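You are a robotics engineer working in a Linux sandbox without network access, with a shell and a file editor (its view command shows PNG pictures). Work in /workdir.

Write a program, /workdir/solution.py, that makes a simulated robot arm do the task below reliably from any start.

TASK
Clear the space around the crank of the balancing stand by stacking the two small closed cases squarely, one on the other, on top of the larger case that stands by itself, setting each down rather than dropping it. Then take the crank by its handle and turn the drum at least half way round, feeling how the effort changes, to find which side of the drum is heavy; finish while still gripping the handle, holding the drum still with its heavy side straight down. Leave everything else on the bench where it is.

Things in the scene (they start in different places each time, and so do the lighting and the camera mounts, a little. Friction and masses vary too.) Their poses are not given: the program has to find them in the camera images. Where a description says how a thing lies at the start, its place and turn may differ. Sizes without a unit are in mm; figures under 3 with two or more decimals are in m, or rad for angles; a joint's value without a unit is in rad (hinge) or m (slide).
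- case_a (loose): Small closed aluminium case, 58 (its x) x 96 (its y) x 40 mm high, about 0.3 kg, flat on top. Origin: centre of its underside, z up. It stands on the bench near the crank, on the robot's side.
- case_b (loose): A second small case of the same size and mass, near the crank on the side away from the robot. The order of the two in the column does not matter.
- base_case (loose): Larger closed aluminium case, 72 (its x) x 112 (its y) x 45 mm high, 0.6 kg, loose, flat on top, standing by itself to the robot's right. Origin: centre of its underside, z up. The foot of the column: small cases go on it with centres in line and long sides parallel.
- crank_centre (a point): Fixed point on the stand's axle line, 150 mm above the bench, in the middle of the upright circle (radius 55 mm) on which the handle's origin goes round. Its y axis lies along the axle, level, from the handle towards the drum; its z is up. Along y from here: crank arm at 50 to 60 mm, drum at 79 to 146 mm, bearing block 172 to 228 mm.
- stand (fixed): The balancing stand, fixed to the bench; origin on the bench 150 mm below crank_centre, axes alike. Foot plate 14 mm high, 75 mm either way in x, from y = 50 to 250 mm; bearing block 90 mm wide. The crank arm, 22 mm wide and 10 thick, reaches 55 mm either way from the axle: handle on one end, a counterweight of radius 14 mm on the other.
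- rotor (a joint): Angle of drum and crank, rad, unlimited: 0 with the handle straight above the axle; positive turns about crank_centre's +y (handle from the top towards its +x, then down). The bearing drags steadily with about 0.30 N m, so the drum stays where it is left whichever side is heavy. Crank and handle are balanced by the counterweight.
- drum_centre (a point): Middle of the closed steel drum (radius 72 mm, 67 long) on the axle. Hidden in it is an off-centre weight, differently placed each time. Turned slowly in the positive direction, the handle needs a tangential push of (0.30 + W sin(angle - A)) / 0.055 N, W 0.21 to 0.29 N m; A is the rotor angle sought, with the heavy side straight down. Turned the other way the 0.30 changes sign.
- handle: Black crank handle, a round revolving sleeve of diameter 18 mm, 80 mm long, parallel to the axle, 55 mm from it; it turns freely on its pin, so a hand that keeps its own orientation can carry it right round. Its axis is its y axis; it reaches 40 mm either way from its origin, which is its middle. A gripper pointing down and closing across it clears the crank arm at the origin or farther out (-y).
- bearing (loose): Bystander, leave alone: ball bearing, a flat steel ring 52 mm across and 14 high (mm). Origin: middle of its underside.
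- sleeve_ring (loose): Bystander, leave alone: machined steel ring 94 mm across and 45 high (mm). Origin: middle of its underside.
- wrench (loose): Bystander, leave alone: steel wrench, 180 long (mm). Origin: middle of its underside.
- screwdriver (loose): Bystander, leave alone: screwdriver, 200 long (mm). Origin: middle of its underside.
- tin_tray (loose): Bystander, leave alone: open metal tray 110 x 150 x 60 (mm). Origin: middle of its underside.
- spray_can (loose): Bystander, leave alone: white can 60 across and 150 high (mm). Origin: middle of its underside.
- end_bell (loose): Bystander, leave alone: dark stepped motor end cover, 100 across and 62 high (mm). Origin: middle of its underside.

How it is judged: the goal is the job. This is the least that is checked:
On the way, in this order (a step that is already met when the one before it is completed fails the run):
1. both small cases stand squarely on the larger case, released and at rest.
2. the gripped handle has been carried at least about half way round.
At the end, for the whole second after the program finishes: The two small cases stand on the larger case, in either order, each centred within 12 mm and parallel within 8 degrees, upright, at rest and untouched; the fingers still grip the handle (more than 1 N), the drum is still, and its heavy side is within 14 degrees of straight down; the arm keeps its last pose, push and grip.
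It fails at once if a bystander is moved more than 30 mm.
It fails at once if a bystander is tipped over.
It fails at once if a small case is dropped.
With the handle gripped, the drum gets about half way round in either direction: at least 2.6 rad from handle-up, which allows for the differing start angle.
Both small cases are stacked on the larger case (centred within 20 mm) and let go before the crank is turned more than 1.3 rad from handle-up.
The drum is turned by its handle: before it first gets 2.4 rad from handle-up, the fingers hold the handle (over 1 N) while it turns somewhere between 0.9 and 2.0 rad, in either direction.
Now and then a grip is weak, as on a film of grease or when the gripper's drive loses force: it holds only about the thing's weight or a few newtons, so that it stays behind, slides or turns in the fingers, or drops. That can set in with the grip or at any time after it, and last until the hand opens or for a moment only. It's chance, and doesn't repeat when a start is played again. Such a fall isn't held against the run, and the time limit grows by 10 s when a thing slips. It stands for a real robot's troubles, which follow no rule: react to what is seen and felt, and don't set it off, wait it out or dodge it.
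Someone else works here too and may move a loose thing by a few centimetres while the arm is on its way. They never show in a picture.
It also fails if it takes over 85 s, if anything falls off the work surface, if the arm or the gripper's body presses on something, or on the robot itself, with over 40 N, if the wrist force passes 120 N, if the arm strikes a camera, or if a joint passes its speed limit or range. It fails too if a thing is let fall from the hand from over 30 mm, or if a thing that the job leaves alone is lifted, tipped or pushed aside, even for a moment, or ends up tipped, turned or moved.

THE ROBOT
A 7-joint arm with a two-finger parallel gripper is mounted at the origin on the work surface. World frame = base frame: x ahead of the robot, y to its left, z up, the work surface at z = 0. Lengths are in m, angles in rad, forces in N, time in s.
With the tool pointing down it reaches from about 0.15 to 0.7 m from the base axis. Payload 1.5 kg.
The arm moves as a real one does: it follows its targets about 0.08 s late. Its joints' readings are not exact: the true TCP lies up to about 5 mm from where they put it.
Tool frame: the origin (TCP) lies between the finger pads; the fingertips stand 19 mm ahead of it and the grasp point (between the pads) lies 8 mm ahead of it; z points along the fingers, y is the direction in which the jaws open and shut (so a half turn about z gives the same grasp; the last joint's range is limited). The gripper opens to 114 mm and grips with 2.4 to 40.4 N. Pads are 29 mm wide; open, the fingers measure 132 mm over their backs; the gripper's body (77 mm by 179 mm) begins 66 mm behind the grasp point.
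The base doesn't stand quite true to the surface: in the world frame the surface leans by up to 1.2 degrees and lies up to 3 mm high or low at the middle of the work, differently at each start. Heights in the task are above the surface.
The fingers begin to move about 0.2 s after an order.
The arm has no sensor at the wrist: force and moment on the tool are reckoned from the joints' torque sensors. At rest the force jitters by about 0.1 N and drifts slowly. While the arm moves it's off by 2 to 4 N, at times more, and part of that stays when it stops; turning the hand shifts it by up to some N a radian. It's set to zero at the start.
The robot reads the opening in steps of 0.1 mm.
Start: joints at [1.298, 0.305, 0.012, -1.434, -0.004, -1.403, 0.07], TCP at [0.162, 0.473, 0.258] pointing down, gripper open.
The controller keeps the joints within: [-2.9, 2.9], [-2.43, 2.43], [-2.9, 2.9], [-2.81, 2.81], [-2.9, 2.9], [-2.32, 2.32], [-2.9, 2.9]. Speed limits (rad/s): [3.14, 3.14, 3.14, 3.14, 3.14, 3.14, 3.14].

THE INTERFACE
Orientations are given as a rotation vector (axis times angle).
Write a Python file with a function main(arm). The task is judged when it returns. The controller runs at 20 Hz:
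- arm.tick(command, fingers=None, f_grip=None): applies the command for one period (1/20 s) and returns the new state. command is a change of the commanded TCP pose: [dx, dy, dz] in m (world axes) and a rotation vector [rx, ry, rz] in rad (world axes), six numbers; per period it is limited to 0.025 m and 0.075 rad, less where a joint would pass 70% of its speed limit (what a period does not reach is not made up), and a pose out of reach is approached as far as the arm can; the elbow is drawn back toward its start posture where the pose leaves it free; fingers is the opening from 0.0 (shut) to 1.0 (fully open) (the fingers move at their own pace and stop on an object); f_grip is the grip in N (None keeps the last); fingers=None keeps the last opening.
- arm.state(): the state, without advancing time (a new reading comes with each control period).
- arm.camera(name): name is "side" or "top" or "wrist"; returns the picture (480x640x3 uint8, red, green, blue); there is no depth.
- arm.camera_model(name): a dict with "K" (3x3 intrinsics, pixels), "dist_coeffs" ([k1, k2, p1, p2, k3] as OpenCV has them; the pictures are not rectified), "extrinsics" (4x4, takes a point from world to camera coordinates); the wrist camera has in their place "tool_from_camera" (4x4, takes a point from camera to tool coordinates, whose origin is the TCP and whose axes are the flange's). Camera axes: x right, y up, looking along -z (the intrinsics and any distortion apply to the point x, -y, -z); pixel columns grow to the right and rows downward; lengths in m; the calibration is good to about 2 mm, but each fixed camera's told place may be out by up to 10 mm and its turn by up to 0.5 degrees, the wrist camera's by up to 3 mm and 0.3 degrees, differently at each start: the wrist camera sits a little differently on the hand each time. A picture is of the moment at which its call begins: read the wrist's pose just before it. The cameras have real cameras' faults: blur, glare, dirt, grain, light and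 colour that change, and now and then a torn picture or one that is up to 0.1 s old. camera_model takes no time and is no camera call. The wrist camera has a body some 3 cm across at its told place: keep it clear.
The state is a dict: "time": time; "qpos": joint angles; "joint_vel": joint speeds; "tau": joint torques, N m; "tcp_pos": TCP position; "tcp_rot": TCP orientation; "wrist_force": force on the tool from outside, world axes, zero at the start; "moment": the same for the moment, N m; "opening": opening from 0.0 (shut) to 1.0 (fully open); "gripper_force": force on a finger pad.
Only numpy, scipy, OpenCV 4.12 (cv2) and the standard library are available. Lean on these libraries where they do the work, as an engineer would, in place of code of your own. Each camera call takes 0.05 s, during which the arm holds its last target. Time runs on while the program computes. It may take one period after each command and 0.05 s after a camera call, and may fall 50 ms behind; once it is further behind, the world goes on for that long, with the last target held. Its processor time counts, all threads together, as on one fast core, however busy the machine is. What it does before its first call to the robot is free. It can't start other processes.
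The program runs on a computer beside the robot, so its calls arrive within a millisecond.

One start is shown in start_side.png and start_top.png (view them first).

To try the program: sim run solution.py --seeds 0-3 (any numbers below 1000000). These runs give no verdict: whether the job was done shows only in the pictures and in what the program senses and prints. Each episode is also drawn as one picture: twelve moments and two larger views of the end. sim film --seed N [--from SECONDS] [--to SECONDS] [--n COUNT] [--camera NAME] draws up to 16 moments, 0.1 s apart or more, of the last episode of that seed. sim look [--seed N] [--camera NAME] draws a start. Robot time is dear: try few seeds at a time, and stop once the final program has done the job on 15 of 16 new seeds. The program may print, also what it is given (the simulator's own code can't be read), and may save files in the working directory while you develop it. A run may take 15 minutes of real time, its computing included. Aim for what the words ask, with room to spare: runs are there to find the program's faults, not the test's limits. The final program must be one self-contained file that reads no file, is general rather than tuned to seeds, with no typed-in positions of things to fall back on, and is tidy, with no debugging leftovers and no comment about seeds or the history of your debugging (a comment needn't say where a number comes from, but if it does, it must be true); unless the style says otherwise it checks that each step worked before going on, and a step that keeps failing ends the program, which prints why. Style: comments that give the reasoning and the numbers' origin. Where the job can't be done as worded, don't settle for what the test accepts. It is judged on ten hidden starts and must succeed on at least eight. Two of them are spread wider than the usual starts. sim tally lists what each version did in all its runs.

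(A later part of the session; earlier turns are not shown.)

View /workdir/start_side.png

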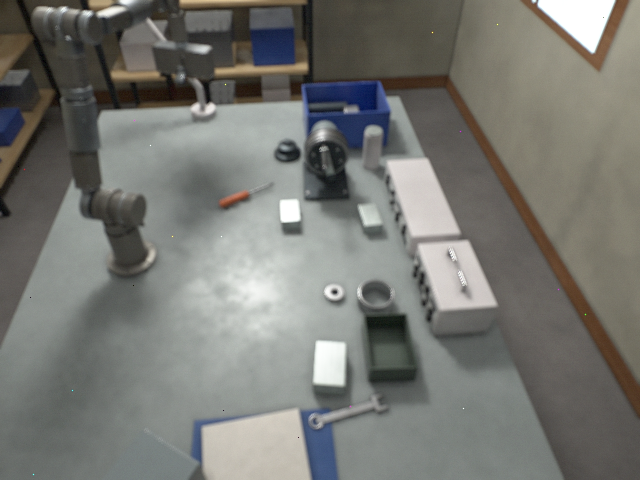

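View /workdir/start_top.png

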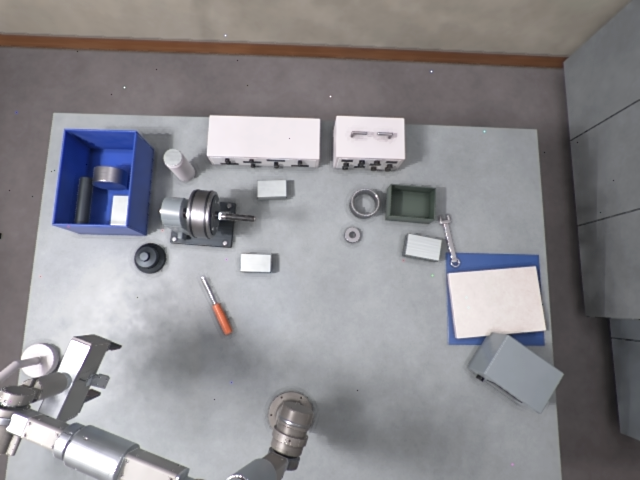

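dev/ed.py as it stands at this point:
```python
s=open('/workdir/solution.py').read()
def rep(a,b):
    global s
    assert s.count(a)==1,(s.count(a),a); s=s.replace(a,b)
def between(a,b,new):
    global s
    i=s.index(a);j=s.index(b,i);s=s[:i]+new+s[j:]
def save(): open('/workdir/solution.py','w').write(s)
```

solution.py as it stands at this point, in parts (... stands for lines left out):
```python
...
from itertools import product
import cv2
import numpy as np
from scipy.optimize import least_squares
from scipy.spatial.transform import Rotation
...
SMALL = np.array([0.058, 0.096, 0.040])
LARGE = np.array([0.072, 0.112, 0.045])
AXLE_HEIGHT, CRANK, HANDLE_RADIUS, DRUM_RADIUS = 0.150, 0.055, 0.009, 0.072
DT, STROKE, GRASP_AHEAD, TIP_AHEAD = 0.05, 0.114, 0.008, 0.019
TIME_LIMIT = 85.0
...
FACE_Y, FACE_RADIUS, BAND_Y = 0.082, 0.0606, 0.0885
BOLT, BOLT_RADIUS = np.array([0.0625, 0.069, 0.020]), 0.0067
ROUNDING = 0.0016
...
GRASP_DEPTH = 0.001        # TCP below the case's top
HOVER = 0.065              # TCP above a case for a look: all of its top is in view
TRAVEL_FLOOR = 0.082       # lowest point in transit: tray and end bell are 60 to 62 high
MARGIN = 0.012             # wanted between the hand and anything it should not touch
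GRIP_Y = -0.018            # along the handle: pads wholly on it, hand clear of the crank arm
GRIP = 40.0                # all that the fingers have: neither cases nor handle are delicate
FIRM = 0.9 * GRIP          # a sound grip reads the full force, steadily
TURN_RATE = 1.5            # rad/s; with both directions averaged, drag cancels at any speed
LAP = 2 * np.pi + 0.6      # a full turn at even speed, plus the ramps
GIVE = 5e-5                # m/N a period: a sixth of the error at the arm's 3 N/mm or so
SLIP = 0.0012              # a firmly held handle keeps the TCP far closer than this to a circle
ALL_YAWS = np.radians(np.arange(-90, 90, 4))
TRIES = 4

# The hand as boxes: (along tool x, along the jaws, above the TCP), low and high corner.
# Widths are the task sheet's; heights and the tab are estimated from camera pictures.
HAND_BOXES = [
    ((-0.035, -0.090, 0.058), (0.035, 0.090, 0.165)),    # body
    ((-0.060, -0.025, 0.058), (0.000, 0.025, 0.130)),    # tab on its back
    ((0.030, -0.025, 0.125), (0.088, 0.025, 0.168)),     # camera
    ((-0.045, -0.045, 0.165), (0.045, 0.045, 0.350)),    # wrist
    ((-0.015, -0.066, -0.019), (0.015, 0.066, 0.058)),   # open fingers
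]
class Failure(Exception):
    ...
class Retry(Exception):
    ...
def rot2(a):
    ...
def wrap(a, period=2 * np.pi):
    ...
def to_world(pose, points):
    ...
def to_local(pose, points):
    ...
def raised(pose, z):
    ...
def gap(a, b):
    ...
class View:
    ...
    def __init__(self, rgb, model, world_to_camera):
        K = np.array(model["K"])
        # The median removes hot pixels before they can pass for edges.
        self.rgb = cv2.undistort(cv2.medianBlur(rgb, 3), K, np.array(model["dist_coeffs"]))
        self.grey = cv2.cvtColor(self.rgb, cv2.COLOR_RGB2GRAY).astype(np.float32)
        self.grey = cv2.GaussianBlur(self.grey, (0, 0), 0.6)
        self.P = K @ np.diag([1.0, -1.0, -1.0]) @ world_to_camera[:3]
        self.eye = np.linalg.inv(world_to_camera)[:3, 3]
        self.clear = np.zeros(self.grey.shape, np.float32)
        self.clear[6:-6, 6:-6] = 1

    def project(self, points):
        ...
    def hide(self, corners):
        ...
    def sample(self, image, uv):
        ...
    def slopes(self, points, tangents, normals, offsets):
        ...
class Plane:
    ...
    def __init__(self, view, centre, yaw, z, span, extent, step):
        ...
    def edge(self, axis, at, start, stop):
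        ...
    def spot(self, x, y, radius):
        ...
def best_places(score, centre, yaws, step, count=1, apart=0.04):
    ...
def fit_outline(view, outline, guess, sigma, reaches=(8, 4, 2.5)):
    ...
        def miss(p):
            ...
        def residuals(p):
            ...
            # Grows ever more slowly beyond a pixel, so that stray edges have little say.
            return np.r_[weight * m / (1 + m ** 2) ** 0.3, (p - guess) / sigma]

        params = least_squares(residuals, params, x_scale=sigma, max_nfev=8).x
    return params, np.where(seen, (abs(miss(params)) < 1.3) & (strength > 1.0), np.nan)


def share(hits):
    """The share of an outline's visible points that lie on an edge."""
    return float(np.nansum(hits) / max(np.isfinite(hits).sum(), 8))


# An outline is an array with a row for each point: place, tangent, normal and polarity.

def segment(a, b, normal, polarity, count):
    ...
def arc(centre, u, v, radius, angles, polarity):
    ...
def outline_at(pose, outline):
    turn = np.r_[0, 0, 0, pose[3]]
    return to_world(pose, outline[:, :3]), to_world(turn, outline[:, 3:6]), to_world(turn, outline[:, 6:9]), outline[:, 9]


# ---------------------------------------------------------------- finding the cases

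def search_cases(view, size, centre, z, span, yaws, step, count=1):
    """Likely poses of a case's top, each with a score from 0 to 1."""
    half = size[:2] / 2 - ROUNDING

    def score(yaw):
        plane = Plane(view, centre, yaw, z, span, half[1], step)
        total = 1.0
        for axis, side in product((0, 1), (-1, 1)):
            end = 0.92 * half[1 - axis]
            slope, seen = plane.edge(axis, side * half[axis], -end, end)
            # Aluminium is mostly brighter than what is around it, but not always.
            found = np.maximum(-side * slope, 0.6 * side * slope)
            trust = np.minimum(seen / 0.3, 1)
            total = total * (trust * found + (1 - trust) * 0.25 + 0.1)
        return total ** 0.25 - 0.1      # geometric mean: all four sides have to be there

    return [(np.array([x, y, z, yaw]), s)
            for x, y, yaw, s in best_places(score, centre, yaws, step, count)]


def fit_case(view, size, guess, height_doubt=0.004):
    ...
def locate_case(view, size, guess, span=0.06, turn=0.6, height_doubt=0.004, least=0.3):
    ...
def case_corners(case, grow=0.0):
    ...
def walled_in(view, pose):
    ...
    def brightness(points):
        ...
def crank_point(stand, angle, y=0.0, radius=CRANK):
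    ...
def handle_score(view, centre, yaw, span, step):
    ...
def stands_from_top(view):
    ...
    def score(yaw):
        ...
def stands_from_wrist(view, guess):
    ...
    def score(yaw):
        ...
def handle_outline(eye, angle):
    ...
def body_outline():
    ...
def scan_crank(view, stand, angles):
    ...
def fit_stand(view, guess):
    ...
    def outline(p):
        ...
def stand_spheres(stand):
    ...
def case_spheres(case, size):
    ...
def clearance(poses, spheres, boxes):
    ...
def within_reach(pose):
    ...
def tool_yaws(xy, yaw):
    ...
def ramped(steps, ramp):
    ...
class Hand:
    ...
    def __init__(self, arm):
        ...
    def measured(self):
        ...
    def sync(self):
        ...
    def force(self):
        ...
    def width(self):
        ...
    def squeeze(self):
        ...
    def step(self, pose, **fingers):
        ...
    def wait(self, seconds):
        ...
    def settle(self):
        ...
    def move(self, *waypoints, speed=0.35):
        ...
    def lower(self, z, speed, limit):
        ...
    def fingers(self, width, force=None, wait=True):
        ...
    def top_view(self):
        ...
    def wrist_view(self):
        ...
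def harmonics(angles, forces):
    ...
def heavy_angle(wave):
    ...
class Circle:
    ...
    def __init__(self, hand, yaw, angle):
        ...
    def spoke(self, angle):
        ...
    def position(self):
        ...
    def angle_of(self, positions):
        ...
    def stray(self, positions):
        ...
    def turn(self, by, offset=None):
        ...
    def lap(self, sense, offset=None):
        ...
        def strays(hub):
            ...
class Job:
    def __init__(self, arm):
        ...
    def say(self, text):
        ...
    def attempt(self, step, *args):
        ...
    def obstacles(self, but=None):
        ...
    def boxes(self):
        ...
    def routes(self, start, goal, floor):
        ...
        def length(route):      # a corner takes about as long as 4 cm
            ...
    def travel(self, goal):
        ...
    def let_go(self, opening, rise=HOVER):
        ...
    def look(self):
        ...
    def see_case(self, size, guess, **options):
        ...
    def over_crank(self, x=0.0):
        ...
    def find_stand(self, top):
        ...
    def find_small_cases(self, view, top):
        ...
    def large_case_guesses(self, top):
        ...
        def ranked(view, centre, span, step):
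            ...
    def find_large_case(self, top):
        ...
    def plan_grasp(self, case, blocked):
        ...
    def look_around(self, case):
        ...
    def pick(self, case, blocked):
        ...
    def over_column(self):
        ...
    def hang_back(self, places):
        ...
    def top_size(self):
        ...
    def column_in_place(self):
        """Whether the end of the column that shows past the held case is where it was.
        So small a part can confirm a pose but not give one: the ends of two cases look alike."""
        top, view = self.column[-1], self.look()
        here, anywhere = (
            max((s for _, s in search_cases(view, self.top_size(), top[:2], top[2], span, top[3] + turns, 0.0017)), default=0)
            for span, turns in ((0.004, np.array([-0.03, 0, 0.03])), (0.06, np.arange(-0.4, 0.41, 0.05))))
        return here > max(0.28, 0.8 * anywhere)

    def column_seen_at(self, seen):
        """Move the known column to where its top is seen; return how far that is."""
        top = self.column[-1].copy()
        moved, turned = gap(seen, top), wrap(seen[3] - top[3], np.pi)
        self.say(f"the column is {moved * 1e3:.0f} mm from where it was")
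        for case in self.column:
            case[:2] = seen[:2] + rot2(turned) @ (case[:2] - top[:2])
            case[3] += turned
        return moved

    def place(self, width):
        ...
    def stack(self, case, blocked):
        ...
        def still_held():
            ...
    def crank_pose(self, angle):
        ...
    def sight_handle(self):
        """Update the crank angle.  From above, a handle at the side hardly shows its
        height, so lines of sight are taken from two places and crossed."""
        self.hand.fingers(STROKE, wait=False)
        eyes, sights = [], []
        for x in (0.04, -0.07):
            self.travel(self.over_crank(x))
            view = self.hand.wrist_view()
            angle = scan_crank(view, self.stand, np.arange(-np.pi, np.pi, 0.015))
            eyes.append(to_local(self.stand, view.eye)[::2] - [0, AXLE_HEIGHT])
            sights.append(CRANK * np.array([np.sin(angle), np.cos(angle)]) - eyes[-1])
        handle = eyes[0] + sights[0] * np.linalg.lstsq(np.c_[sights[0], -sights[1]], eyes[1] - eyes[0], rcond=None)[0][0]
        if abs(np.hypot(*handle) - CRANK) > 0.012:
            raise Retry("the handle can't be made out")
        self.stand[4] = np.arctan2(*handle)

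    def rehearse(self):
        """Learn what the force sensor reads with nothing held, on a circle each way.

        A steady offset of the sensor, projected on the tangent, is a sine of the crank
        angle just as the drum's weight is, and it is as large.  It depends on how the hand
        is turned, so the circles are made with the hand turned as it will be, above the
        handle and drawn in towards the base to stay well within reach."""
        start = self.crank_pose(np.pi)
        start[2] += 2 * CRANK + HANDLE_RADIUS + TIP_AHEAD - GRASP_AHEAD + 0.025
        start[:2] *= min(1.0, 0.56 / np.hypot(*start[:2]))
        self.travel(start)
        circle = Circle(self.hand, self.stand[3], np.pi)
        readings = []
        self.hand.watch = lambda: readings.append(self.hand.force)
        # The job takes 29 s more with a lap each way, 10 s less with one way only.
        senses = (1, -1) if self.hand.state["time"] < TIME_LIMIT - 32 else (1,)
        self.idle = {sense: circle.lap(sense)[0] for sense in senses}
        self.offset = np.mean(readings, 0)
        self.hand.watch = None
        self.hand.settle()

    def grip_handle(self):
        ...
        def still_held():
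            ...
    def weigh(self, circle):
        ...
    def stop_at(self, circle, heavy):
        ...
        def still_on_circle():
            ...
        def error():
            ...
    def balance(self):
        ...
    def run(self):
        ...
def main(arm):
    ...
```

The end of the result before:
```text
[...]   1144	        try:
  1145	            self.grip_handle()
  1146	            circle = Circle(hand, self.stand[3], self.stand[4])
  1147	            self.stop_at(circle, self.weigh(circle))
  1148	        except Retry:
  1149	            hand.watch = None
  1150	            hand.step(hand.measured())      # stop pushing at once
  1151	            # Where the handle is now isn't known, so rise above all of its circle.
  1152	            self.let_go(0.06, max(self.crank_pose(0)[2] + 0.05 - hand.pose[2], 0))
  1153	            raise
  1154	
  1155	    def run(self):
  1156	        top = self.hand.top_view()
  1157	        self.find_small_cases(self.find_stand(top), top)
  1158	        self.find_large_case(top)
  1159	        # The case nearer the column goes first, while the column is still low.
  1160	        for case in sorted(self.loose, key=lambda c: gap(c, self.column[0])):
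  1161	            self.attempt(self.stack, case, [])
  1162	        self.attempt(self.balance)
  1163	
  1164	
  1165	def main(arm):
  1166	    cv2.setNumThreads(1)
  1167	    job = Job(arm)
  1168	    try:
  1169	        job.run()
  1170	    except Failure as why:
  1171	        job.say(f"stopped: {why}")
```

```bash
cd /workdir; sed -n 283,600p solution.py
```

```bash
cd /workdir; sed -n 600,904p solution.py; awk 'length>120{print FILENAME": "FNR}' solution.py
```

```text
def locate_case(view, size, guess, span=0.06, turn=0.6, height_doubt=0.004, least=0.3):
    """The case within `span` and `turn` of `guess` in a wrist picture, or None."""
    yaws = guess[3] + np.arange(-turn, turn + 0.01, 0.05)
    for pose, score in search_cases(view, size, guess[:2], guess[2], span, yaws, 0.0017):
        pose, support = fit_case(view, size, pose, height_doubt)
        if score > least and support > 0.5:
            return pose
    return None


def case_corners(case, grow=0.0):
    a, b = SMALL[:2] / 2 + grow
    return to_world(case, list(product((-a, a), (-b, b), (-SMALL[2], 0))))


def walled_in(view, pose):
    """Whether a large case's outline has darkness close around it on three or four sides.

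    The lit floor of the tray has much the same outline, but lies between dark walls.
    A case's shadow darkens two sides at most: in sample pictures its two brightest sides
    had 0.77 or more of the bench's brightness, the tray's 0.69 or less."""
    def brightness(points):
        uv = view.project(to_world(pose, points))[None]
        return np.median(view.sample(view.grey, uv))

    a, b, run = *LARGE[:2] / 2, np.linspace(-0.9, 0.9, 7)
    sides = [[(s * (a + out), t * b, 0) for t in run for out in (0.006, 0.012)] for s in (-1, 1)]
    sides += [[(t * a, s * (b + out), 0) for t in run for out in (0.006, 0.012)] for s in (-1, 1)]
    bench = brightness([(0.12 * np.cos(t), 0.12 * np.sin(t), 0) for t in np.arange(0, 6.28, 0.15)])
    return np.mean(sorted(map(brightness, sides))[2:]) < 0.72 * bench


# ---------------------------------------------------------------- finding the stand
# A stand is [x, y, z, yaw, crank angle], with its origin on the bench.

def crank_point(stand, angle, y=0.0, radius=CRANK):
    return to_world(stand, [radius * np.sin(angle), y, AXLE_HEIGHT + radius * np.cos(angle)])


def handle_score(view, centre, yaw, span, step):
    """How well a dark bar shows where the handle of a stand at each origin may be."""
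    plane = Plane(view, centre, yaw, AXLE_HEIGHT + 0.95 * CRANK, span, 0.04, step)
    bar = np.minimum(-plane.edge(0, -HANDLE_RADIUS, -0.038, 0.03)[0],
                     plane.edge(0, HANDLE_RADIUS, -0.038, 0.03)[0])
    return np.maximum(cv2.dilate(bar, np.ones((1, int(0.08 / step) | 1))), 0)   # it may lean either way


def stands_from_top(view):
    """Likely stands in the top picture, where the drum hides the far side of the foot plate.
    Searched: the arm's working area ahead, with the handle pointing roughly to the right."""
    centre, span, step = np.array([0.52, 0.05]), 0.28, 0.0035

    def score(yaw):
        plane = Plane(view, centre, yaw, 0.012, span, 0.25, step)
        side = np.minimum(-plane.edge(0, -0.075, 0.055, 0.15)[0], -plane.edge(0, -0.075, 0.15, 0.245)[0])
        front = -plane.edge(1, 0.05, -0.07, 0.0)[0]
        return np.maximum(side + 0.2, 0) * np.maximum(front + 0.2, 0) * handle_score(view, centre, yaw, span, step)

    found = best_places(score, centre, np.radians(np.arange(-60, 61, 3)), step, 3)
    return [np.array([x, y, 0.0, yaw, 0.0]) for x, y, yaw, _ in found]


def stands_from_wrist(view, guess):
    """Likely stands in a wrist picture, by the dark foot plate's front end and the handle."""
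    span, step = 0.08, 0.002

    def score(yaw):
        plane = Plane(view, guess[:2], yaw, 0.012, span, 0.13, step)
        total = handle_score(view, guess[:2], yaw, span, step)
        bolts = Plane(view, guess[:2], yaw, BOLT[2], span, 0.08, step)
        total = total * (0.2 + sum(bolts.spot(side * BOLT[0], BOLT[1], BOLT_RADIUS) for side in (-1, 1)))
        for side in (-1, 1):    # the handle may hide part of either corner
            total = total * np.maximum(side * plane.edge(0, side * 0.075, 0.052, 0.105)[0] + 0.5, 0)
            total = total * np.maximum(0.3 - plane.edge(1, 0.05, side * 0.04 - 0.033, side * 0.04 + 0.033)[0], 0)
        return total ** 0.3

    found = best_places(score, guess[:2], guess[3] + np.arange(-0.4, 0.41, 0.04), step, 5, apart=0.008)
    return [np.array([x, y, 0.0, yaw, 0.0]) for x, y, yaw, _ in found]


def handle_outline(eye, angle):
    """The handle's two flanks, as seen from `eye`, in the stand's frame."""
    x, z = CRANK * np.sin(angle), AXLE_HEIGHT + CRANK * np.cos(angle)
    sight = np.arctan2(eye[0] - x, eye[2] - z)
    flanks = []
    for s in (-1, 1):
        px, pz = x + s * HANDLE_RADIUS * np.cos(sight), z - s * HANDLE_RADIUS * np.sin(sight)
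        flanks.append(segment((px, -0.037, pz), (px, 0.012, pz), (s, 0, 0), 1, 20))
    return np.vstack(flanks)


def body_outline():
    """What doesn't change as the crank turns: the drum's dark face and first dark band,
    the front of the foot plate and its two bolts."""
    x, y, z = np.eye(3)
    axle = AXLE_HEIGHT * z
    parts = [arc(axle + FACE_Y * y, z, x, FACE_RADIUS, np.linspace(-1.8, 1.8, 40), 1),
             arc(axle + BAND_Y * y, z, x, DRUM_RADIUS, np.linspace(-1.1, 1.1, 24), -1)]
    for s in (-1, 1):
        parts += [segment((s * 0.075, 0.055, 0.014), (s * 0.075, 0.105, 0.014), s * x, 1, 10),
                  segment((s * 0.070, 0.050, 0.0), (s * 0.025, 0.050, 0.0), -y, 1, 8),
                  arc(BOLT * [s, 1, 1], x, y, BOLT_RADIUS, np.arange(12) * np.pi / 6, -1)]
    return np.vstack(parts)


def scan_crank(view, stand, angles):
    """The crank angle at which the handle's two flanks show best."""
    eye = to_local(stand, view.eye)
    outline = np.vstack([handle_outline(eye, a) for a in angles])
    _, _, slope, seen = view.slopes(*outline_at(stand, outline)[:3], np.array([-1.0, 0.0, 1.0]))
    slope = np.maximum(slope.mean(1), 0) * seen
    return angles[(slope / (slope + 4)).reshape(len(angles), 2, -1).mean(2).prod(1).argmax()]


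def fit_stand(view, guess):
    """Refine a stand and its crank angle.  Also returns how well the picture bears them out."""
    body, eye = body_outline(), to_local(guess, view.eye)

    def outline(p):
        # The bench leans by up to 1.2 degrees, which shifts the plate 3 mm under the axle.
        rows = np.vstack([handle_outline(eye, p[4]), body])
        rows[:, :2] += (rows[:, 2:3] - AXLE_HEIGHT) * p[5:]
        return outline_at(p, rows)

    # The crank starts with its handle more or less up.
    guess = np.r_[guess[:4], scan_crank(view, guess, np.arange(-0.9, 0.9, 0.02)), 0, 0]
    params, hits = fit_outline(view, outline, guess, (0.006, 0.006, 0.005, 0.05, 0.1, 0.005, 0.005), (10, 6, 4, 2.5))
    return params[:5], min(share(hits[:-len(body)]) + 0.2, share(hits[-len(body):]))


def stand_spheres(stand):
    """The stand as rows of [x, y, z, radius], for clearance checks."""
    rows = [(*crank_point(stand, stand[4], y), HANDLE_RADIUS) for y in np.arange(-0.04, 0.06, 0.008)]
    rows += [(*crank_point(stand, stand[4], 0.055, r), 0.015) for r in np.linspace(-CRANK, CRANK, 9)]
    rows += [(*crank_point(stand, a, y, DRUM_RADIUS), 0.0)
             for a, y in product(np.arange(0, 6.28, 0.2), (0.079, 0.112, 0.146))]
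    rows += [(*crank_point(stand, 0, y, 0), 0.055) for y in (0.18, 0.22)]
    rows += [(*to_world(stand, (x, y, 0.014)), 0.0) for x, y in product(np.linspace(-0.075, 0.075, 7), (0.05, 0.08))]
    return np.array(rows)


def case_spheres(case, size):
    grid = product(np.linspace(-0.5, 0.5, 5) * size[0], np.linspace(-0.5, 0.5, 7) * size[1], [0])
    points = to_world(case, list(grid))
    return np.c_[points, np.zeros(len(points))]


def clearance(poses, spheres, boxes):
    """The least distance between the boxes, carried through `poses`, and the spheres."""
    poses, boxes = np.atleast_2d(poses), np.array(boxes)
    d = spheres[None, :, :3] - poses[:, None, :3]
    c, s = np.cos(poses[:, 3:]), np.sin(poses[:, 3:])
    local = np.stack([c * d[..., 0] + s * d[..., 1], c * d[..., 1] - s * d[..., 0], d[..., 2]], -1)[:, :, None]
    outside = np.maximum(boxes[:, 0] - local, local - boxes[:, 1])
    distance = np.linalg.norm(np.maximum(outside, 0), axis=-1) + np.minimum(outside.max(-1), 0)
    return float((distance - spheres[:, 3:]).min())


# ---------------------------------------------------------------- the arm

def within_reach(pose):
    """Pull a pose in to where the elbow is still bent.  From a fit to logged joint angles:
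    the shoulder is 0.202 up, the wrist 0.300 behind the TCP, and the links span 0.810."""
    limit = np.sqrt(0.795 ** 2 - (pose[2] + 0.300 - 0.202) ** 2)
    return np.r_[pose[:2] * min(1.0, limit / np.hypot(*pose[:2])), pose[2:]]


def tool_yaws(xy, yaw):
    """Of a jaw direction's two yaws, those the last joint can reach at xy, best first.
    Best has the camera toward the robot's right, which is away from the drum."""
    bearing = np.arctan2(xy[1], xy[0])
    both = [bearing + wrap(yaw + k * np.pi - bearing) for k in (0, 1)]
    return sorted((a for a in both if abs(a - bearing) < 2.7), key=lambda a: abs(a + 1.4))


def ramped(steps, ramp):
    """Shares of a move for each period: an even pace with smooth ends."""
    shares = np.convolve(np.ones(max(int(np.ceil(steps)), 1)), np.hanning(ramp + 2)[1:-1])
    return shares / shares.sum()


class Hand:
    """The arm with its tool pointing down: moves, fingers and pictures."""

    def __init__(self, arm):
        self.arm = arm
        self.state = arm.state()
        self.watch = None       # called every period; raises Retry if the grip is lost
        self.sync()

    def measured(self):
        x_axis = Rotation.from_rotvec(self.state["tcp_rot"]).apply([1, 0, 0])
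        bearing = np.arctan2(self.state["tcp_pos"][1], self.state["tcp_pos"][0])
        return np.r_[self.state["tcp_pos"], bearing + wrap(np.arctan2(x_axis[1], x_axis[0]) - bearing)]

    def sync(self):
        """At rest, take the measured pose as the target, so that errors don't add up."""
        self.pose = self.measured()
        self.rotation = Rotation.from_rotvec(self.state["tcp_rot"])

    @property
    def force(self):
        return np.array(self.state["wrist_force"])

    @property
    def width(self):
        return self.state["opening"] * STROKE

    @property
    def squeeze(self):
        return self.state["gripper_force"]

    def step(self, pose, **fingers):
        rotation = Rotation.from_euler("xz", [np.pi, pose[3]])
        command = np.r_[pose[:3] - self.pose[:3], (rotation * self.rotation.inv()).as_rotvec()]
        self.state = self.arm.tick(command, **fingers)
        self.pose, self.rotation = np.array(pose), rotation
        if self.watch:
            self.watch()

    def wait(self, seconds):
        for _ in range(round(seconds / DT)):
            self.step(self.pose)

    def settle(self):
        """Wait out the arm's lag (0.08 s) and the age a picture may have (0.1 s)."""
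        self.wait(0.2)
        for _ in range(8):
            if np.abs(self.state["joint_vel"]).max() < 0.05:
                break
            self.wait(DT)
        self.sync()

    def move(self, *waypoints, speed=0.35):
        """Go through the waypoints, only just rounding the corners, and come to rest."""
        steps, last = np.zeros((0, 4)), self.pose
        for point in waypoints:
            delta, last = point - last, point
            length = np.linalg.norm(delta[:3])
            if length < 1e-4 and abs(delta[3]) < 1e-3:
                continue
            leg = np.outer(ramped(max(length / speed, abs(delta[3]) / 1.35) / DT,
                                  9 if length > 0.04 else 6), delta)
            if len(steps):
                steps[-3:] += leg[:3]
                leg = leg[3:]
            steps = np.vstack([steps, leg])
        for pose in self.pose + np.cumsum(steps, 0):
            self.step(pose)
        self.settle()

    def lower(self, z, speed, limit):
        """Go straight down to z; stop and return True if pushed back by `limit` N.

        speed(z) sets the pace.  The reading is off by some N and shifts as the joints
        start to move, so it is compared with the readings of a moment before."""
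        history, pace, remaining = [self.force[2]] * 3, 0.0, 3
        while remaining:
            left = self.pose[2] - z
            pace = min(speed(self.pose[2]), pace + 0.025, np.sqrt(0.6 * max(left, 0)))
            remaining -= left < 1e-5
            self.step(raised(self.pose, max(z, self.pose[2] - pace * DT)))
            history.append(self.force[2])
            allowance = 2.5 if len(history) < 10 else 0.0
            if history[-1] - np.median(history[-12:-2]) > limit + allowance:
                self.step(raised(self.pose, self.pose[2] + 1.2 * pace * DT))   # take back the lag
                return True
        return False

    def fingers(self, width, force=None, wait=True):
        """Set the opening and wait until the fingers, which start 0.2 s late, stop."""
        self.step(self.pose, fingers=min(width / STROKE, 1.0), f_grip=force)
        if wait:
            self.wait(0.25)
            for _ in range(40):
                before = self.width
                self.wait(2 * DT)
                if abs(self.width - before) < 0.0004:
                    break

    def top_view(self):
        model = self.arm.camera_model("top")
        # The median of three frames gets rid of grain and of a torn picture.
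        rgb = np.median([self.arm.camera("top") for _ in range(3)], 0).astype(np.uint8)
        return View(rgb, model, np.array(model["extrinsics"]))

    def wrist_view(self):
        self.state = self.arm.state()
        rgb, model = self.arm.camera("wrist"), self.arm.camera_model("wrist")
        tool = np.eye(4)
        tool[:3, :3] = Rotation.from_rotvec(self.state["tcp_rot"]).as_matrix()
        tool[:3, 3] = self.state["tcp_pos"]
        view = View(rgb, model, np.linalg.inv(tool @ np.array(model["tool_from_camera"])))
        view.clear[380:] = 0       # the hand's body fills the bottom of the picture
        for side in (-1, 1):
            inner, outer = side * (self.width / 2 - 0.004), side * (self.width / 2 + 0.016)
            finger = np.array(list(product((-0.019, 0.019), (inner, outer), (-0.06, 0.022), [1])))
            view.hide((finger @ tool.T)[:, :3])
        return view


# ---------------------------------------------------------------- the job

def harmonics(angles, forces):
    """Fit k + s sin(angle) + c cos(angle) to the tangential part of forces given in the
    crank's plane as (level, up).  Returns [k, s, c] and the scatter about the fit."""
    tangential = forces[:, 0] * np.cos(angles) - forces[:, 1] * np.sin(angles)
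    basis = np.c_[np.ones(len(angles)), np.sin(angles), np.cos(angles)]
    wave = np.linalg.lstsq(basis, tangential, rcond=None)[0]
    return wave, float(np.std(tangential - basis @ wave))


def heavy_angle(wave):
    """The A of W sin(angle - A) = s sin(angle) + c cos(angle)."""
    return float(np.arctan2(-wave[2], wave[1]))


class Circle:
```

```text
class Circle:
    """The TCP going round an upright circle like the handle's, the hand not turning.

    Positions and forces in the circle's plane are (level, up) pairs.  `centre` and
    `angle` belong to the commanded path; `hub` is the centre of the measured one."""

    def __init__(self, hand, yaw, angle):
        self.hand, self.angle = hand, angle
        self.axes = np.array([[np.cos(yaw), np.sin(yaw), 0], [0, 0, 1]])
        self.centre = hand.pose[:3] - self.spoke(angle)
        self.hub = self.axes @ self.centre

    def spoke(self, angle):
        return CRANK * np.array([np.sin(angle), np.cos(angle)]) @ self.axes

    def position(self):
        return self.axes @ self.hand.state["tcp_pos"]

    def angle_of(self, positions):
        return np.arctan2(*(positions - self.hub).T)

    def stray(self, positions):
        return np.linalg.norm(positions - self.hub, axis=-1) - CRANK

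    def turn(self, by, offset=None):
        """Go round by an angle; return the positions and forces of the part at full speed,
        in which the drum's inertia plays no part.

        Given the force sensor's `offset`, the path gives way to radial and axial force,
        and so settles onto the crank's own circle."""
        hand, rows = self.hand, []
        shares = ramped(abs(by) / TURN_RATE / DT, 9)
        for part in np.r_[shares, np.zeros(3)]:
            self.angle += part * by
            hand.step(np.r_[self.centre + self.spoke(self.angle), hand.pose[3]])
            if part > 0.99 * shares.max():
                rows.append((self.position(), self.axes @ hand.force))
            if offset is not None:
                load = hand.force - offset
                # Turning takes 11 N at most, and the camera places the circle within a few mm.
                if np.linalg.norm(load) > 25 or abs(self.stray(self.position())) > 0.009:
                    raise Retry("the hand has left the crank's circle")
                tangent = self.spoke(self.angle_of(self.position()) + np.pi / 2) / CRANK
                self.centre += GIVE * (load - (load @ tangent) * tangent)
        return np.array(rows).transpose(1, 0, 2)

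    def lap(self, sense, offset=None):
        """Make a full turn.  Returns the force's harmonics over it, their scatter, and
        the farthest that the path strayed from a true circle."""
        positions, forces = self.turn(sense * LAP, offset)

        def strays(hub):
            return np.linalg.norm(positions - hub, axis=1) - CRANK

        self.hub = least_squares(strays, self.hub).x
        return *harmonics(self.angle_of(positions), forces), abs(self.stray(positions)).max()


class Job:
    def __init__(self, arm):
        self.hand = Hand(arm)
        self.stand = None
        self.loose = []         # small cases neither in the hand nor stacked
        self.column = []        # the large case, then what stands on it
        self.held = None        # the case in the fingers, in the hand's frame
        self.squint = 0.0       # how far to the side the camera sees what the pads have centred
        self.idle = {}          # force harmonics in free air, by sense of turning
        self.offset = None      # the force sensor's mean reading in free air
        self.effort = {}        # harmonics of the push on the handle, by sense of turning

    def say(self, text):
        print(f"{self.hand.state['time']:5.1f} s  {text}")

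    def attempt(self, step, *args):
        """Run a step until it works; end the job if it keeps failing."""
        for _ in range(TRIES):
            try:
                return step(*args)
            except Retry as trouble:
                self.say(f"{step.__name__}: {trouble}")
                reason = trouble
        raise Failure(f"{step.__name__} failed {TRIES} times; the last time, {reason}")

    # ---- getting about

    def obstacles(self, but=None):
        cases = [(c, SMALL) for c in self.loose + self.column[1:]] + [(c, LARGE) for c in self.column[:1]]
        return np.vstack([stand_spheres(self.stand)] + [case_spheres(c, s) for c, s in cases if c is not but])

    def boxes(self):
        if self.held is None:
            return HAND_BOXES
        corners = case_corners(self.held)
        return HAND_BOXES + [(corners.min(0), corners.max(0))]

    def routes(self, start, goal, floor):
        """Simple routes, quickest first.  They stay above `floor` except straight over
        either end, and may back away from the crank, along the axle, at either end."""
        away = np.r_[rot2(self.stand[3]) @ [0, -1], 0, 0]
        backs, level = (0, 0.05, 0.11), max(start[2], goal[2], floor)
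        vias = [[raised(start, level), raised(goal, level)]]
        for rise, back0, back1 in product((0, 0.04, 0.09, 0.18), backs, backs):
            first, last = (raised(p, max(p[2], floor + rise)) for p in (start, goal))
            vias.append([first, first + back0 * away, last + back1 * away, last])
        routes = [np.array([start, *map(within_reach, v), goal]) for v in vias]

        def length(route):      # a corner takes about as long as 4 cm
            legs = np.linalg.norm(np.diff(route[:, :3], axis=0), axis=1)
            return np.sum(legs + 0.04 * (legs > 0.005))

        return sorted(routes, key=length)

    def travel(self, goal):
        """Go to `goal` by the quickest route that clears everything known."""
        hand, goal = self.hand, within_reach(goal)
        spheres, boxes = self.obstacles(), self.boxes()
        floor = self.stand[2] + TRAVEL_FLOOR - min(low[2] for low, _ in boxes)
        wanted = min(1.5 * MARGIN, clearance([hand.pose, goal], spheres, boxes) - 0.003)
        for route in self.routes(hand.pose, goal, floor):
            legs = (np.linspace(a, b, 2 + int(np.linalg.norm((b - a) * [1, 1, 1, 0.1]) / 0.02))
                    for a, b in zip(route, route[1:]) if (a != b).any())
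            if all(clearance(leg, spheres, boxes) > wanted for leg in legs):
                hand.move(*route[1:], speed=0.4 if self.held is None else 0.3)
                if np.linalg.norm((hand.pose - goal) * [1, 1, 1, 0.1]) > 0.008:   # a joint was at its speed limit
                    hand.move(goal)
                return
        raise Failure("no clear way for the hand")

    def let_go(self, opening, rise=HOVER):
        """Open the fingers where they are and rise clear of what they held."""
        hand = self.hand
        hand.watch = self.held = None
        hand.fingers(opening)
        hand.sync()
        hand.move(within_reach(hand.pose + [0, 0, rise, 0]), speed=0.25)

    def look(self):
        view = self.hand.wrist_view()
        if self.held is not None:
            view.hide(to_world(self.hand.measured(), case_corners(self.held, 0.003)))
        return view

    def see_case(self, size, guess, **options):
        """Find a case from where the hand is, with a second picture if the first fails."""
        for _ in range(2):
            case = locate_case(self.look(), size, guess, **options)
            if case is not None:
                return case
        return None

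    # ---- survey

    def over_crank(self, x=0.0):
        """From here the camera, over the handle's tip, takes in the stand and both small cases."""
        return np.r_[to_world(self.stand, (x, 0.035, 0.31)), self.stand[3] - np.pi / 2]

    def find_stand(self, top):
        """Set self.stand, and return the wrist picture that showed it."""
        guesses = stands_from_top(top)
        for _ in range(TRIES + 1):
            if not guesses:
                break
            self.stand = guess = guesses.pop(0)
            self.travel(self.over_crank())
            stand, support = None, 0
            for _ in range(2):
                view = self.hand.wrist_view()
                for near in stands_from_wrist(view, guess):
                    if support < 0.72:
                        stand, support = max((stand, support), fit_stand(view, near), key=lambda f: f[1])
                if support > 0.6:
                    break
            if support > 0.45 and (gap(stand, guess) > 0.035 or abs(stand[3] - guess[3]) > 0.2):
                guesses.insert(0, stand)    # seen from aside: look again from straight above
            elif support > 0.5:
                self.stand = stand
                self.say(f"stand at {stand[:3].round(3)}, turned {stand[3]:.2f}, crank at {stand[4]:.2f}")
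                return view
        raise Failure("can't find the stand")

    def find_small_cases(self, view, top):
        """One case lies on each side of the crank; either camera may show it better."""
        for side in (-1, 1):
            centre = to_world(self.stand, (side * 0.14, -0.03, SMALL[2]))
            found = search_cases(view, SMALL, centre[:2], centre[2], 0.09, ALL_YAWS, 0.002)
            if not found or found[0][1] < 0.55:
                found += search_cases(top, SMALL, centre[:2], centre[2], 0.11, ALL_YAWS, 0.003)
            case, score = max(found, key=lambda f: f[1], default=(None, 0))
            if score < 0.3:
                raise Failure("can't find a small case beside the crank")
            self.loose.append(case)
            self.say(f"small case at {case.round(3)}")

    def large_case_guesses(self, top):
        """Places to check for the large case, on the robot's right: the top camera's best
        and then, should glare have washed it out, what the wrist camera sees from high up."""

        def ranked(view, centre, span, step):
            found = search_cases(view, LARGE, centre, self.stand[2] + LARGE[2], span, ALL_YAWS, step, 8)
            return [p for p, score in found
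                    if score > 0.42 and 0.2 < np.hypot(*p[:2]) < 0.8 and not walled_in(view, p)
                    and all(gap(p, c) > 0.06 for c in self.loose)][:2]

        yield from ranked(top, np.array([0.5, -0.27]), 0.29, 0.0035)
        for y in (-0.17, -0.33):
            self.travel(np.array([0.52, y, 0.36, -np.pi / 2]))
            view = self.hand.wrist_view()
            yield from ranked(view, view.eye[:2], 0.25, 0.0025)

    def find_large_case(self, top):
        for guess in self.large_case_guesses(top):
            # High enough to pass over any bystander, should the guess be wrong.
            self.travel(np.r_[guess[:2], 0.19, tool_yaws(guess, guess[3] + np.pi / 2)[0]])
            case = self.see_case(LARGE, guess, span=0.07, least=0.4)
            if case is not None and abs(case[2] - guess[2]) < 0.02 and not walled_in(self.look(), case):
                self.column = [case]
                self.say(f"large case at {case.round(3)}")
                return
        raise Failure("can't find the large case")

    # ---- stacking

    def plan_grasp(self, case, blocked):
        """The TCP pose, opening and gripped width with which to take a case.

        Across the case is best, as it leaves the fingers room to spare.  Where the handle
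        leans over, the hand comes down to one side and the closing fingers draw the case
        across.  Failing that, or if that way has proved `blocked`, it spans the length."""
        spheres, options = self.obstacles(but=case), []
        for lengthwise in (0, 1):
            width = SMALL[lengthwise]
            yaws = tool_yaws(case, case[3] + (0 if lengthwise else np.pi / 2))
            shifts = product([0] if lengthwise else np.arange(-0.02, 0.021, 0.005), (-0.012, 0, 0.012))
            for (rank, yaw), (across, along) in product(enumerate(yaws), shifts):
                pose = np.r_[case[:2] + rot2(yaw) @ [along, across], case[2] - GRASP_DEPTH, yaw]
                cost = (abs(across) + 2 * abs(along) + 0.05 * lengthwise + 0.03 * rank
                        + 0.04 * blocked.count(width) + 10 * gap(pose, within_reach(pose)))
                options.append((cost, pose, min(width + 2 * abs(across) + 0.024, STROKE), width))
        best, lowest = None, np.inf
        for cost, pose, opening, width in sorted(options, key=lambda o: o[0]):
            if cost < lowest:
                room = clearance(np.linspace(pose, pose + [0, 0, 0.09, 0], 5), spheres, HAND_BOXES)
                cost += 4 * max(MARGIN - room, 0)
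                if room > 0 and cost < lowest:
                    best, lowest = (pose, opening, width), cost
        if best is None:
            raise Failure("no room for the hand at a small case")
        return best

    def look_around(self, case):
        """Find a small case again, after it fell or was moved out of the close view."""
        self.hand.fingers(STROKE, wait=False)
        known = [c for c in self.loose + self.column if c is not case]
        top, yaw = self.column[-1], self.hand.pose[3]
        for shift in (0.0, 0.08, -0.08):
            self.travel(np.r_[case[:2] + rot2(yaw) @ [shift, 0], 0.29, yaw])
            view = self.hand.wrist_view()
            found = search_cases(view, SMALL, case[:2], self.stand[2] + SMALL[2], 0.16, ALL_YAWS, 0.002, 4)
            # It may have come down on the column.
            found += search_cases(view, SMALL, top[:2], top[2] + SMALL[2], 0.05, ALL_YAWS, 0.002)
            for near, score in sorted(found, key=lambda f: -f[1]):
                pose, support = fit_case(view, SMALL, near)
                if (score > 0.45 and support > 0.6 and abs(pose[2] - near[2]) < 0.025
                        and all(np.linalg.norm(pose[:3] - c[:3]) > 0.025 for c in known)):
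                    # From this high the size tells the height less well than what it stands on.
                    case[:] = raised(pose, near[2])
                    return
        raise Failure("a small case is lost, or no longer stands upright")

    def pick(self, case, blocked):
        """Grip a case and return the gripped width."""
        hand = self.hand
        # Someone may have moved the case, so look from just above until it is where expected.
        for _ in range(TRIES):
            grasp, opening, width = self.plan_grasp(case, blocked)
            hand.fingers(max(opening, 0.1), wait=False)
            self.travel(raised(grasp, case[2] + HOVER))
            seen = self.see_case(SMALL, case)
            if seen is None:
                self.look_around(case)
                continue
            # The height from its size is good to some 4 mm, about as good as the one expected.
            moved, case[:] = gap(seen, case), raised(seen, (seen[2] + case[2]) / 2)
            grasp, opening, width = self.plan_grasp(case, blocked)
            if moved < 0.015 and gap(grasp, hand.pose) < 0.02 and abs(grasp[3] - hand.pose[3]) < 0.3:
                break
        else:
            raise Retry("there is no steady view of the case")
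        hand.fingers(opening, wait=False)
        hand.move(raised(grasp, case[2] + TIP_AHEAD + 0.014), speed=0.15)
        if hand.lower(grasp[2], lambda z: 0.06, 7.0) and hand.measured()[2] > grasp[2] + 0.007:
            blocked.append(width)
            hand.move(raised(hand.pose, case[2] + HOVER))
            raise Retry("the hand met something on the way down")
        hand.fingers(0.0, GRIP)
        if abs(hand.width - width) > 0.005 or hand.squeeze < FIRM:
            trouble = f"the grip is poor: {hand.width * 1e3:.0f} mm, {hand.squeeze:.0f} N"
            self.let_go(max(opening, 0.1))
            raise Retry(trouble)
        # The pads have centred the case and squared it up; its place along them is as seen.
        hand.sync()
        along, _, height = to_local(hand.pose, case[:3])
        self.held = np.array([along, self.squint, height, np.pi / 2 if width == SMALL[0] else 0.0])
        return width

solution.py: 247
solution.py: 935
solution.py: 1041
```

```bash
cd /workdir/dev; python3 - <<'E'
from ed import *
rep("# Widths are the task sheet's; heights and the tab are estimated from camera pictures.","# The fingers and the body's length and lower face are the task sheet's; the rest is\n# estimated from camera pictures.")
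rep("""        self.rgb = cv2.undistort(cv2.medianBlur(rgb, 3), K, np.array(model["dist_coeffs"]))
        self.grey = cv2.cvtColor(self.rgb, cv2.COLOR_RGB2GRAY).astype(np.float32)
        self.grey = cv2.GaussianBlur(self.grey, (0, 0), 0.6)
""","""        rgb = cv2.undistort(cv2.medianBlur(rgb, 3), K, np.array(model["dist_coeffs"]))
        self.grey = cv2.GaussianBlur(cv2.cvtColor(rgb, cv2.COLOR_RGB2GRAY).astype(np.float32), (0, 0), 0.6)
""")
rep("""    return to_world(pose, outline[:, :3]), to_world(turn, outline[:, 3:6]), to_world(turn, outline[:, 6:9]), outline[:, 9]""",
"""    points, tangents, normals = outline[:, :3], outline[:, 3:6], outline[:, 6:9]
    return to_world(pose, points), to_world(turn, tangents), to_world(turn, normals), outline[:, 9]""")
between("        here, anywhere = (","    def column_seen_at",'''
        def best_score(span, turns):
            found = search_cases(view, self.top_size(), top[:2], top[2], span, top[3] + np.array(turns), 0.0017)
            return found[0][1] if found else 0.0

        # One clear end with both sides hidden scores about 0.35, bare bench under 0.2.
        return best_score(0.004, (-0.03, 0, 0.03)) > max(0.28, 0.8 * best_score(0.06, np.arange(-0.4, 0.41, 0.05)))

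''')
rep("""        handle = eyes[0] + sights[0] * np.linalg.lstsq(np.c_[sights[0], -sights[1]], eyes[1] - eyes[0], rcond=None)[0][0]
""","""        depths = np.linalg.lstsq(np.c_[sights[0], -sights[1]], eyes[1] - eyes[0], rcond=None)[0]
        handle = eyes[0] + depths[0] * sights[0]
""")
rep("""        wanted = min(1.5 * MARGIN, clearance([hand.pose, goal], spheres, boxes) - 0.003)
        for route in self.routes(hand.pose, goal, floor):
""","""        # No route can have more room than its ends; failing the full margin, a tight one will do.
        at_ends = clearance([hand.pose, goal], spheres, boxes) - 0.003
        for margin, route in product((1.5 * MARGIN, 0.004), self.routes(hand.pose, goal, floor)):
""")
rep("> wanted for leg","> min(margin, at_ends) for leg")
rep("# The job takes 29 s more with a lap each way, 10 s less with one way only.","# From here the job takes about 28 s with a lap each way, 10 s less with one way only.")
rep('''def search_cases(view, size, centre, z, span, yaws, step, count=1):
    """Likely poses of a case's top, each with a score from 0 to 1."""''','''def search_cases(view, size, centre, z, span, yaws, step, count=1):
    """Likely poses of a case's top, each with a score from 0 to 1.

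    In sample pictures a case in full view scored 0.55 to 0.85 and a half-hidden one about
    0.6, while clutter other than the tray seldom passed 0.45."""''')
rep('''            stand, support = None, 0
''','''            # In sample pictures a true fit had a support of 0.65 or more, a false one mostly 0.5 or less.
            stand, support = None, 0
''')
rep('''def share(hits):
    """The share of an outline's visible points that lie on an edge."""''','''def share(hits):
    """A fit's support: the share of the outline's visible points that lie on an edge."""''')
save()
E
cd ..; awk 'length>120{print FNR}' solution.py; grep -n "print" solution.py; sim run solution.py --seeds 1001-1004
```

```text
675:        print(f"{self.hand.state['time']:5.1f} s  {text}")
seed 1001: ran (58.98 s, 0.53 s of it while the program computed)
  peaks (forces smoothed over 0.04 s; joint_speed as a share of its limit): {'wrist_N': 15.87, 'joint_speed': 0.34}; upsets: ['base_case was moved 31 mm at 4.6 s']
  printed:
      3.2 s  stand at [ 0.563  0.048 -0.003], turned 0.40, crank at -0.41
      3.2 s  small case at [ 0.471 -0.06   0.037  0.175]
      3.2 s  small case at [0.699 0.035 0.037 0.663]
      5.6 s  large case at [ 0.531 -0.248  0.042 -0.511]
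     13.9 s  set down -2 mm from the expected height
     15.7 s  the case stands 2.6 mm and 0.6 degrees off the column
     24.7 s  set down -0 mm from the expected height
     26.6 s  the case stands 2.5 mm and 1.1 degrees off the column
     48.5 s  lap: drag 0.33 N m, imbalance 0.24 N m, heavy side down at -115 degrees
     53.7 s  lap: drag 0.31 N m, imbalance 0.28 N m, heavy side down at -122 degrees
     57.7 s  holding the drum -0.3 degrees from -118, heavy side down
seed 1002: ran (58.03 s, 0.38 s of it while the program computed)
  peaks (forces smoothed over 0.04 s; joint_speed as a share of its limit): {'wrist_N': 14.96, 'joint_speed': 0.43}
  printed:
      3.8 s  stand at [ 0.584 -0.028  0.001], turned -0.52, crank at -0.20
      3.8 s  small case at [ 0.452 -0.009  0.041 -0.663]
      3.8 s  small case at [ 0.669 -0.138  0.041 -0.593]
      5.9 s  large case at [ 0.408 -0.214  0.049 -0.441]
     14.5 s  set down -1 mm from the expected height
     16.3 s  the case stands 1.3 mm and 0.3 degrees off the column
     24.8 s  set down -0 mm from the expected height
     26.6 s  the case stands 0.8 mm and 0.5 degrees off the column
     47.9 s  lap: drag 0.32 N m, imbalance 0.24 N m, heavy side down at 123 degrees
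     53.1 s  lap: drag 0.33 N m, imbalance 0.21 N m, heavy side down at 108 degrees
     56.7 s  holding the drum -4.6 degrees from 116, heavy side down
seed 1003: ran (58.65 s, 0.5 s of it while the program computed)
  peaks (forces smoothed over 0.04 s; joint_speed as a share of its limit): {'wrist_N': 16.31, 'joint_speed': 0.42}; upsets: ['base_case was moved 34 mm at 4.9 s']
  printed:
      3.5 s  stand at [ 0.581  0.123 -0.   ], turned -0.13, crank at 0.09
      3.5 s  small case at [ 0.456  0.101  0.04  -0.035]
      3.5 s  small case at [ 0.703  0.066  0.04  -0.314]
      6.1 s  large case at [ 0.48  -0.249  0.042 -0.226]
     14.9 s  set down +1 mm from the expected height
     16.8 s  the case stands 2.7 mm and 0.6 degrees off the column
     25.7 s  set down +0 mm from the expected height
     27.6 s  the case stands 3.4 mm and 0.4 degrees off the column
     49.2 s  lap: drag 0.30 N m, imbalance 0.24 N m, heavy side down at -90 degrees
     54.4 s  lap: drag 0.32 N m, imbalance 0.29 N m, heavy side down at -87 degrees
     57.4 s  holding the drum +1.9 degrees from -88, heavy side down
seed 1004: ran (60.54 s, 0.49 s of it while the program computed)
  peaks (forces smoothed over 0.04 s; joint_speed as a share of its limit): {'wrist_N': 13.86, 'joint_speed': 0.49}; upsets: ['base_case was moved 32 mm at 4.8 s']
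  printed:
      3.5 s  stand at [0.596 0.058 0.002], turned -0.01, crank at -0.49
      3.5 s  small case at [0.474 0.026 0.042 0.035]
      3.5 s  small case at [ 0.72   0.022  0.042 -0.105]
      5.9 s  large case at [ 0.382 -0.277  0.041  0.649]
     14.2 s  set down +2 mm from the expected height
     16.0 s  the case stands 3.5 mm and 0.9 degrees off the column
     26.0 s  set down +1 mm from the expected height
     27.9 s  the case stands 2.5 mm and 1.2 degrees off the column
     49.6 s  lap: drag 0.32 N m, imbalance 0.31 N m, heavy side down at 78 degrees
     54.8 s  lap: drag 0.32 N m, imbalance 0.29 N m, heavy side down at 81 degrees
     59.2 s  holding the drum -2.8 degrees from 79, heavy side down
seed 1001 drawn, picture: /workdir/pics/film_32_1001.png
seed 1002 drawn, picture: /workdir/pics/film_32_1002.png
seed 1003 drawn, picture: /workdir/pics/film_32_1003.png
seed 1004 drawn, picture: /workdir/pics/film_32_1004.png
4 run
```

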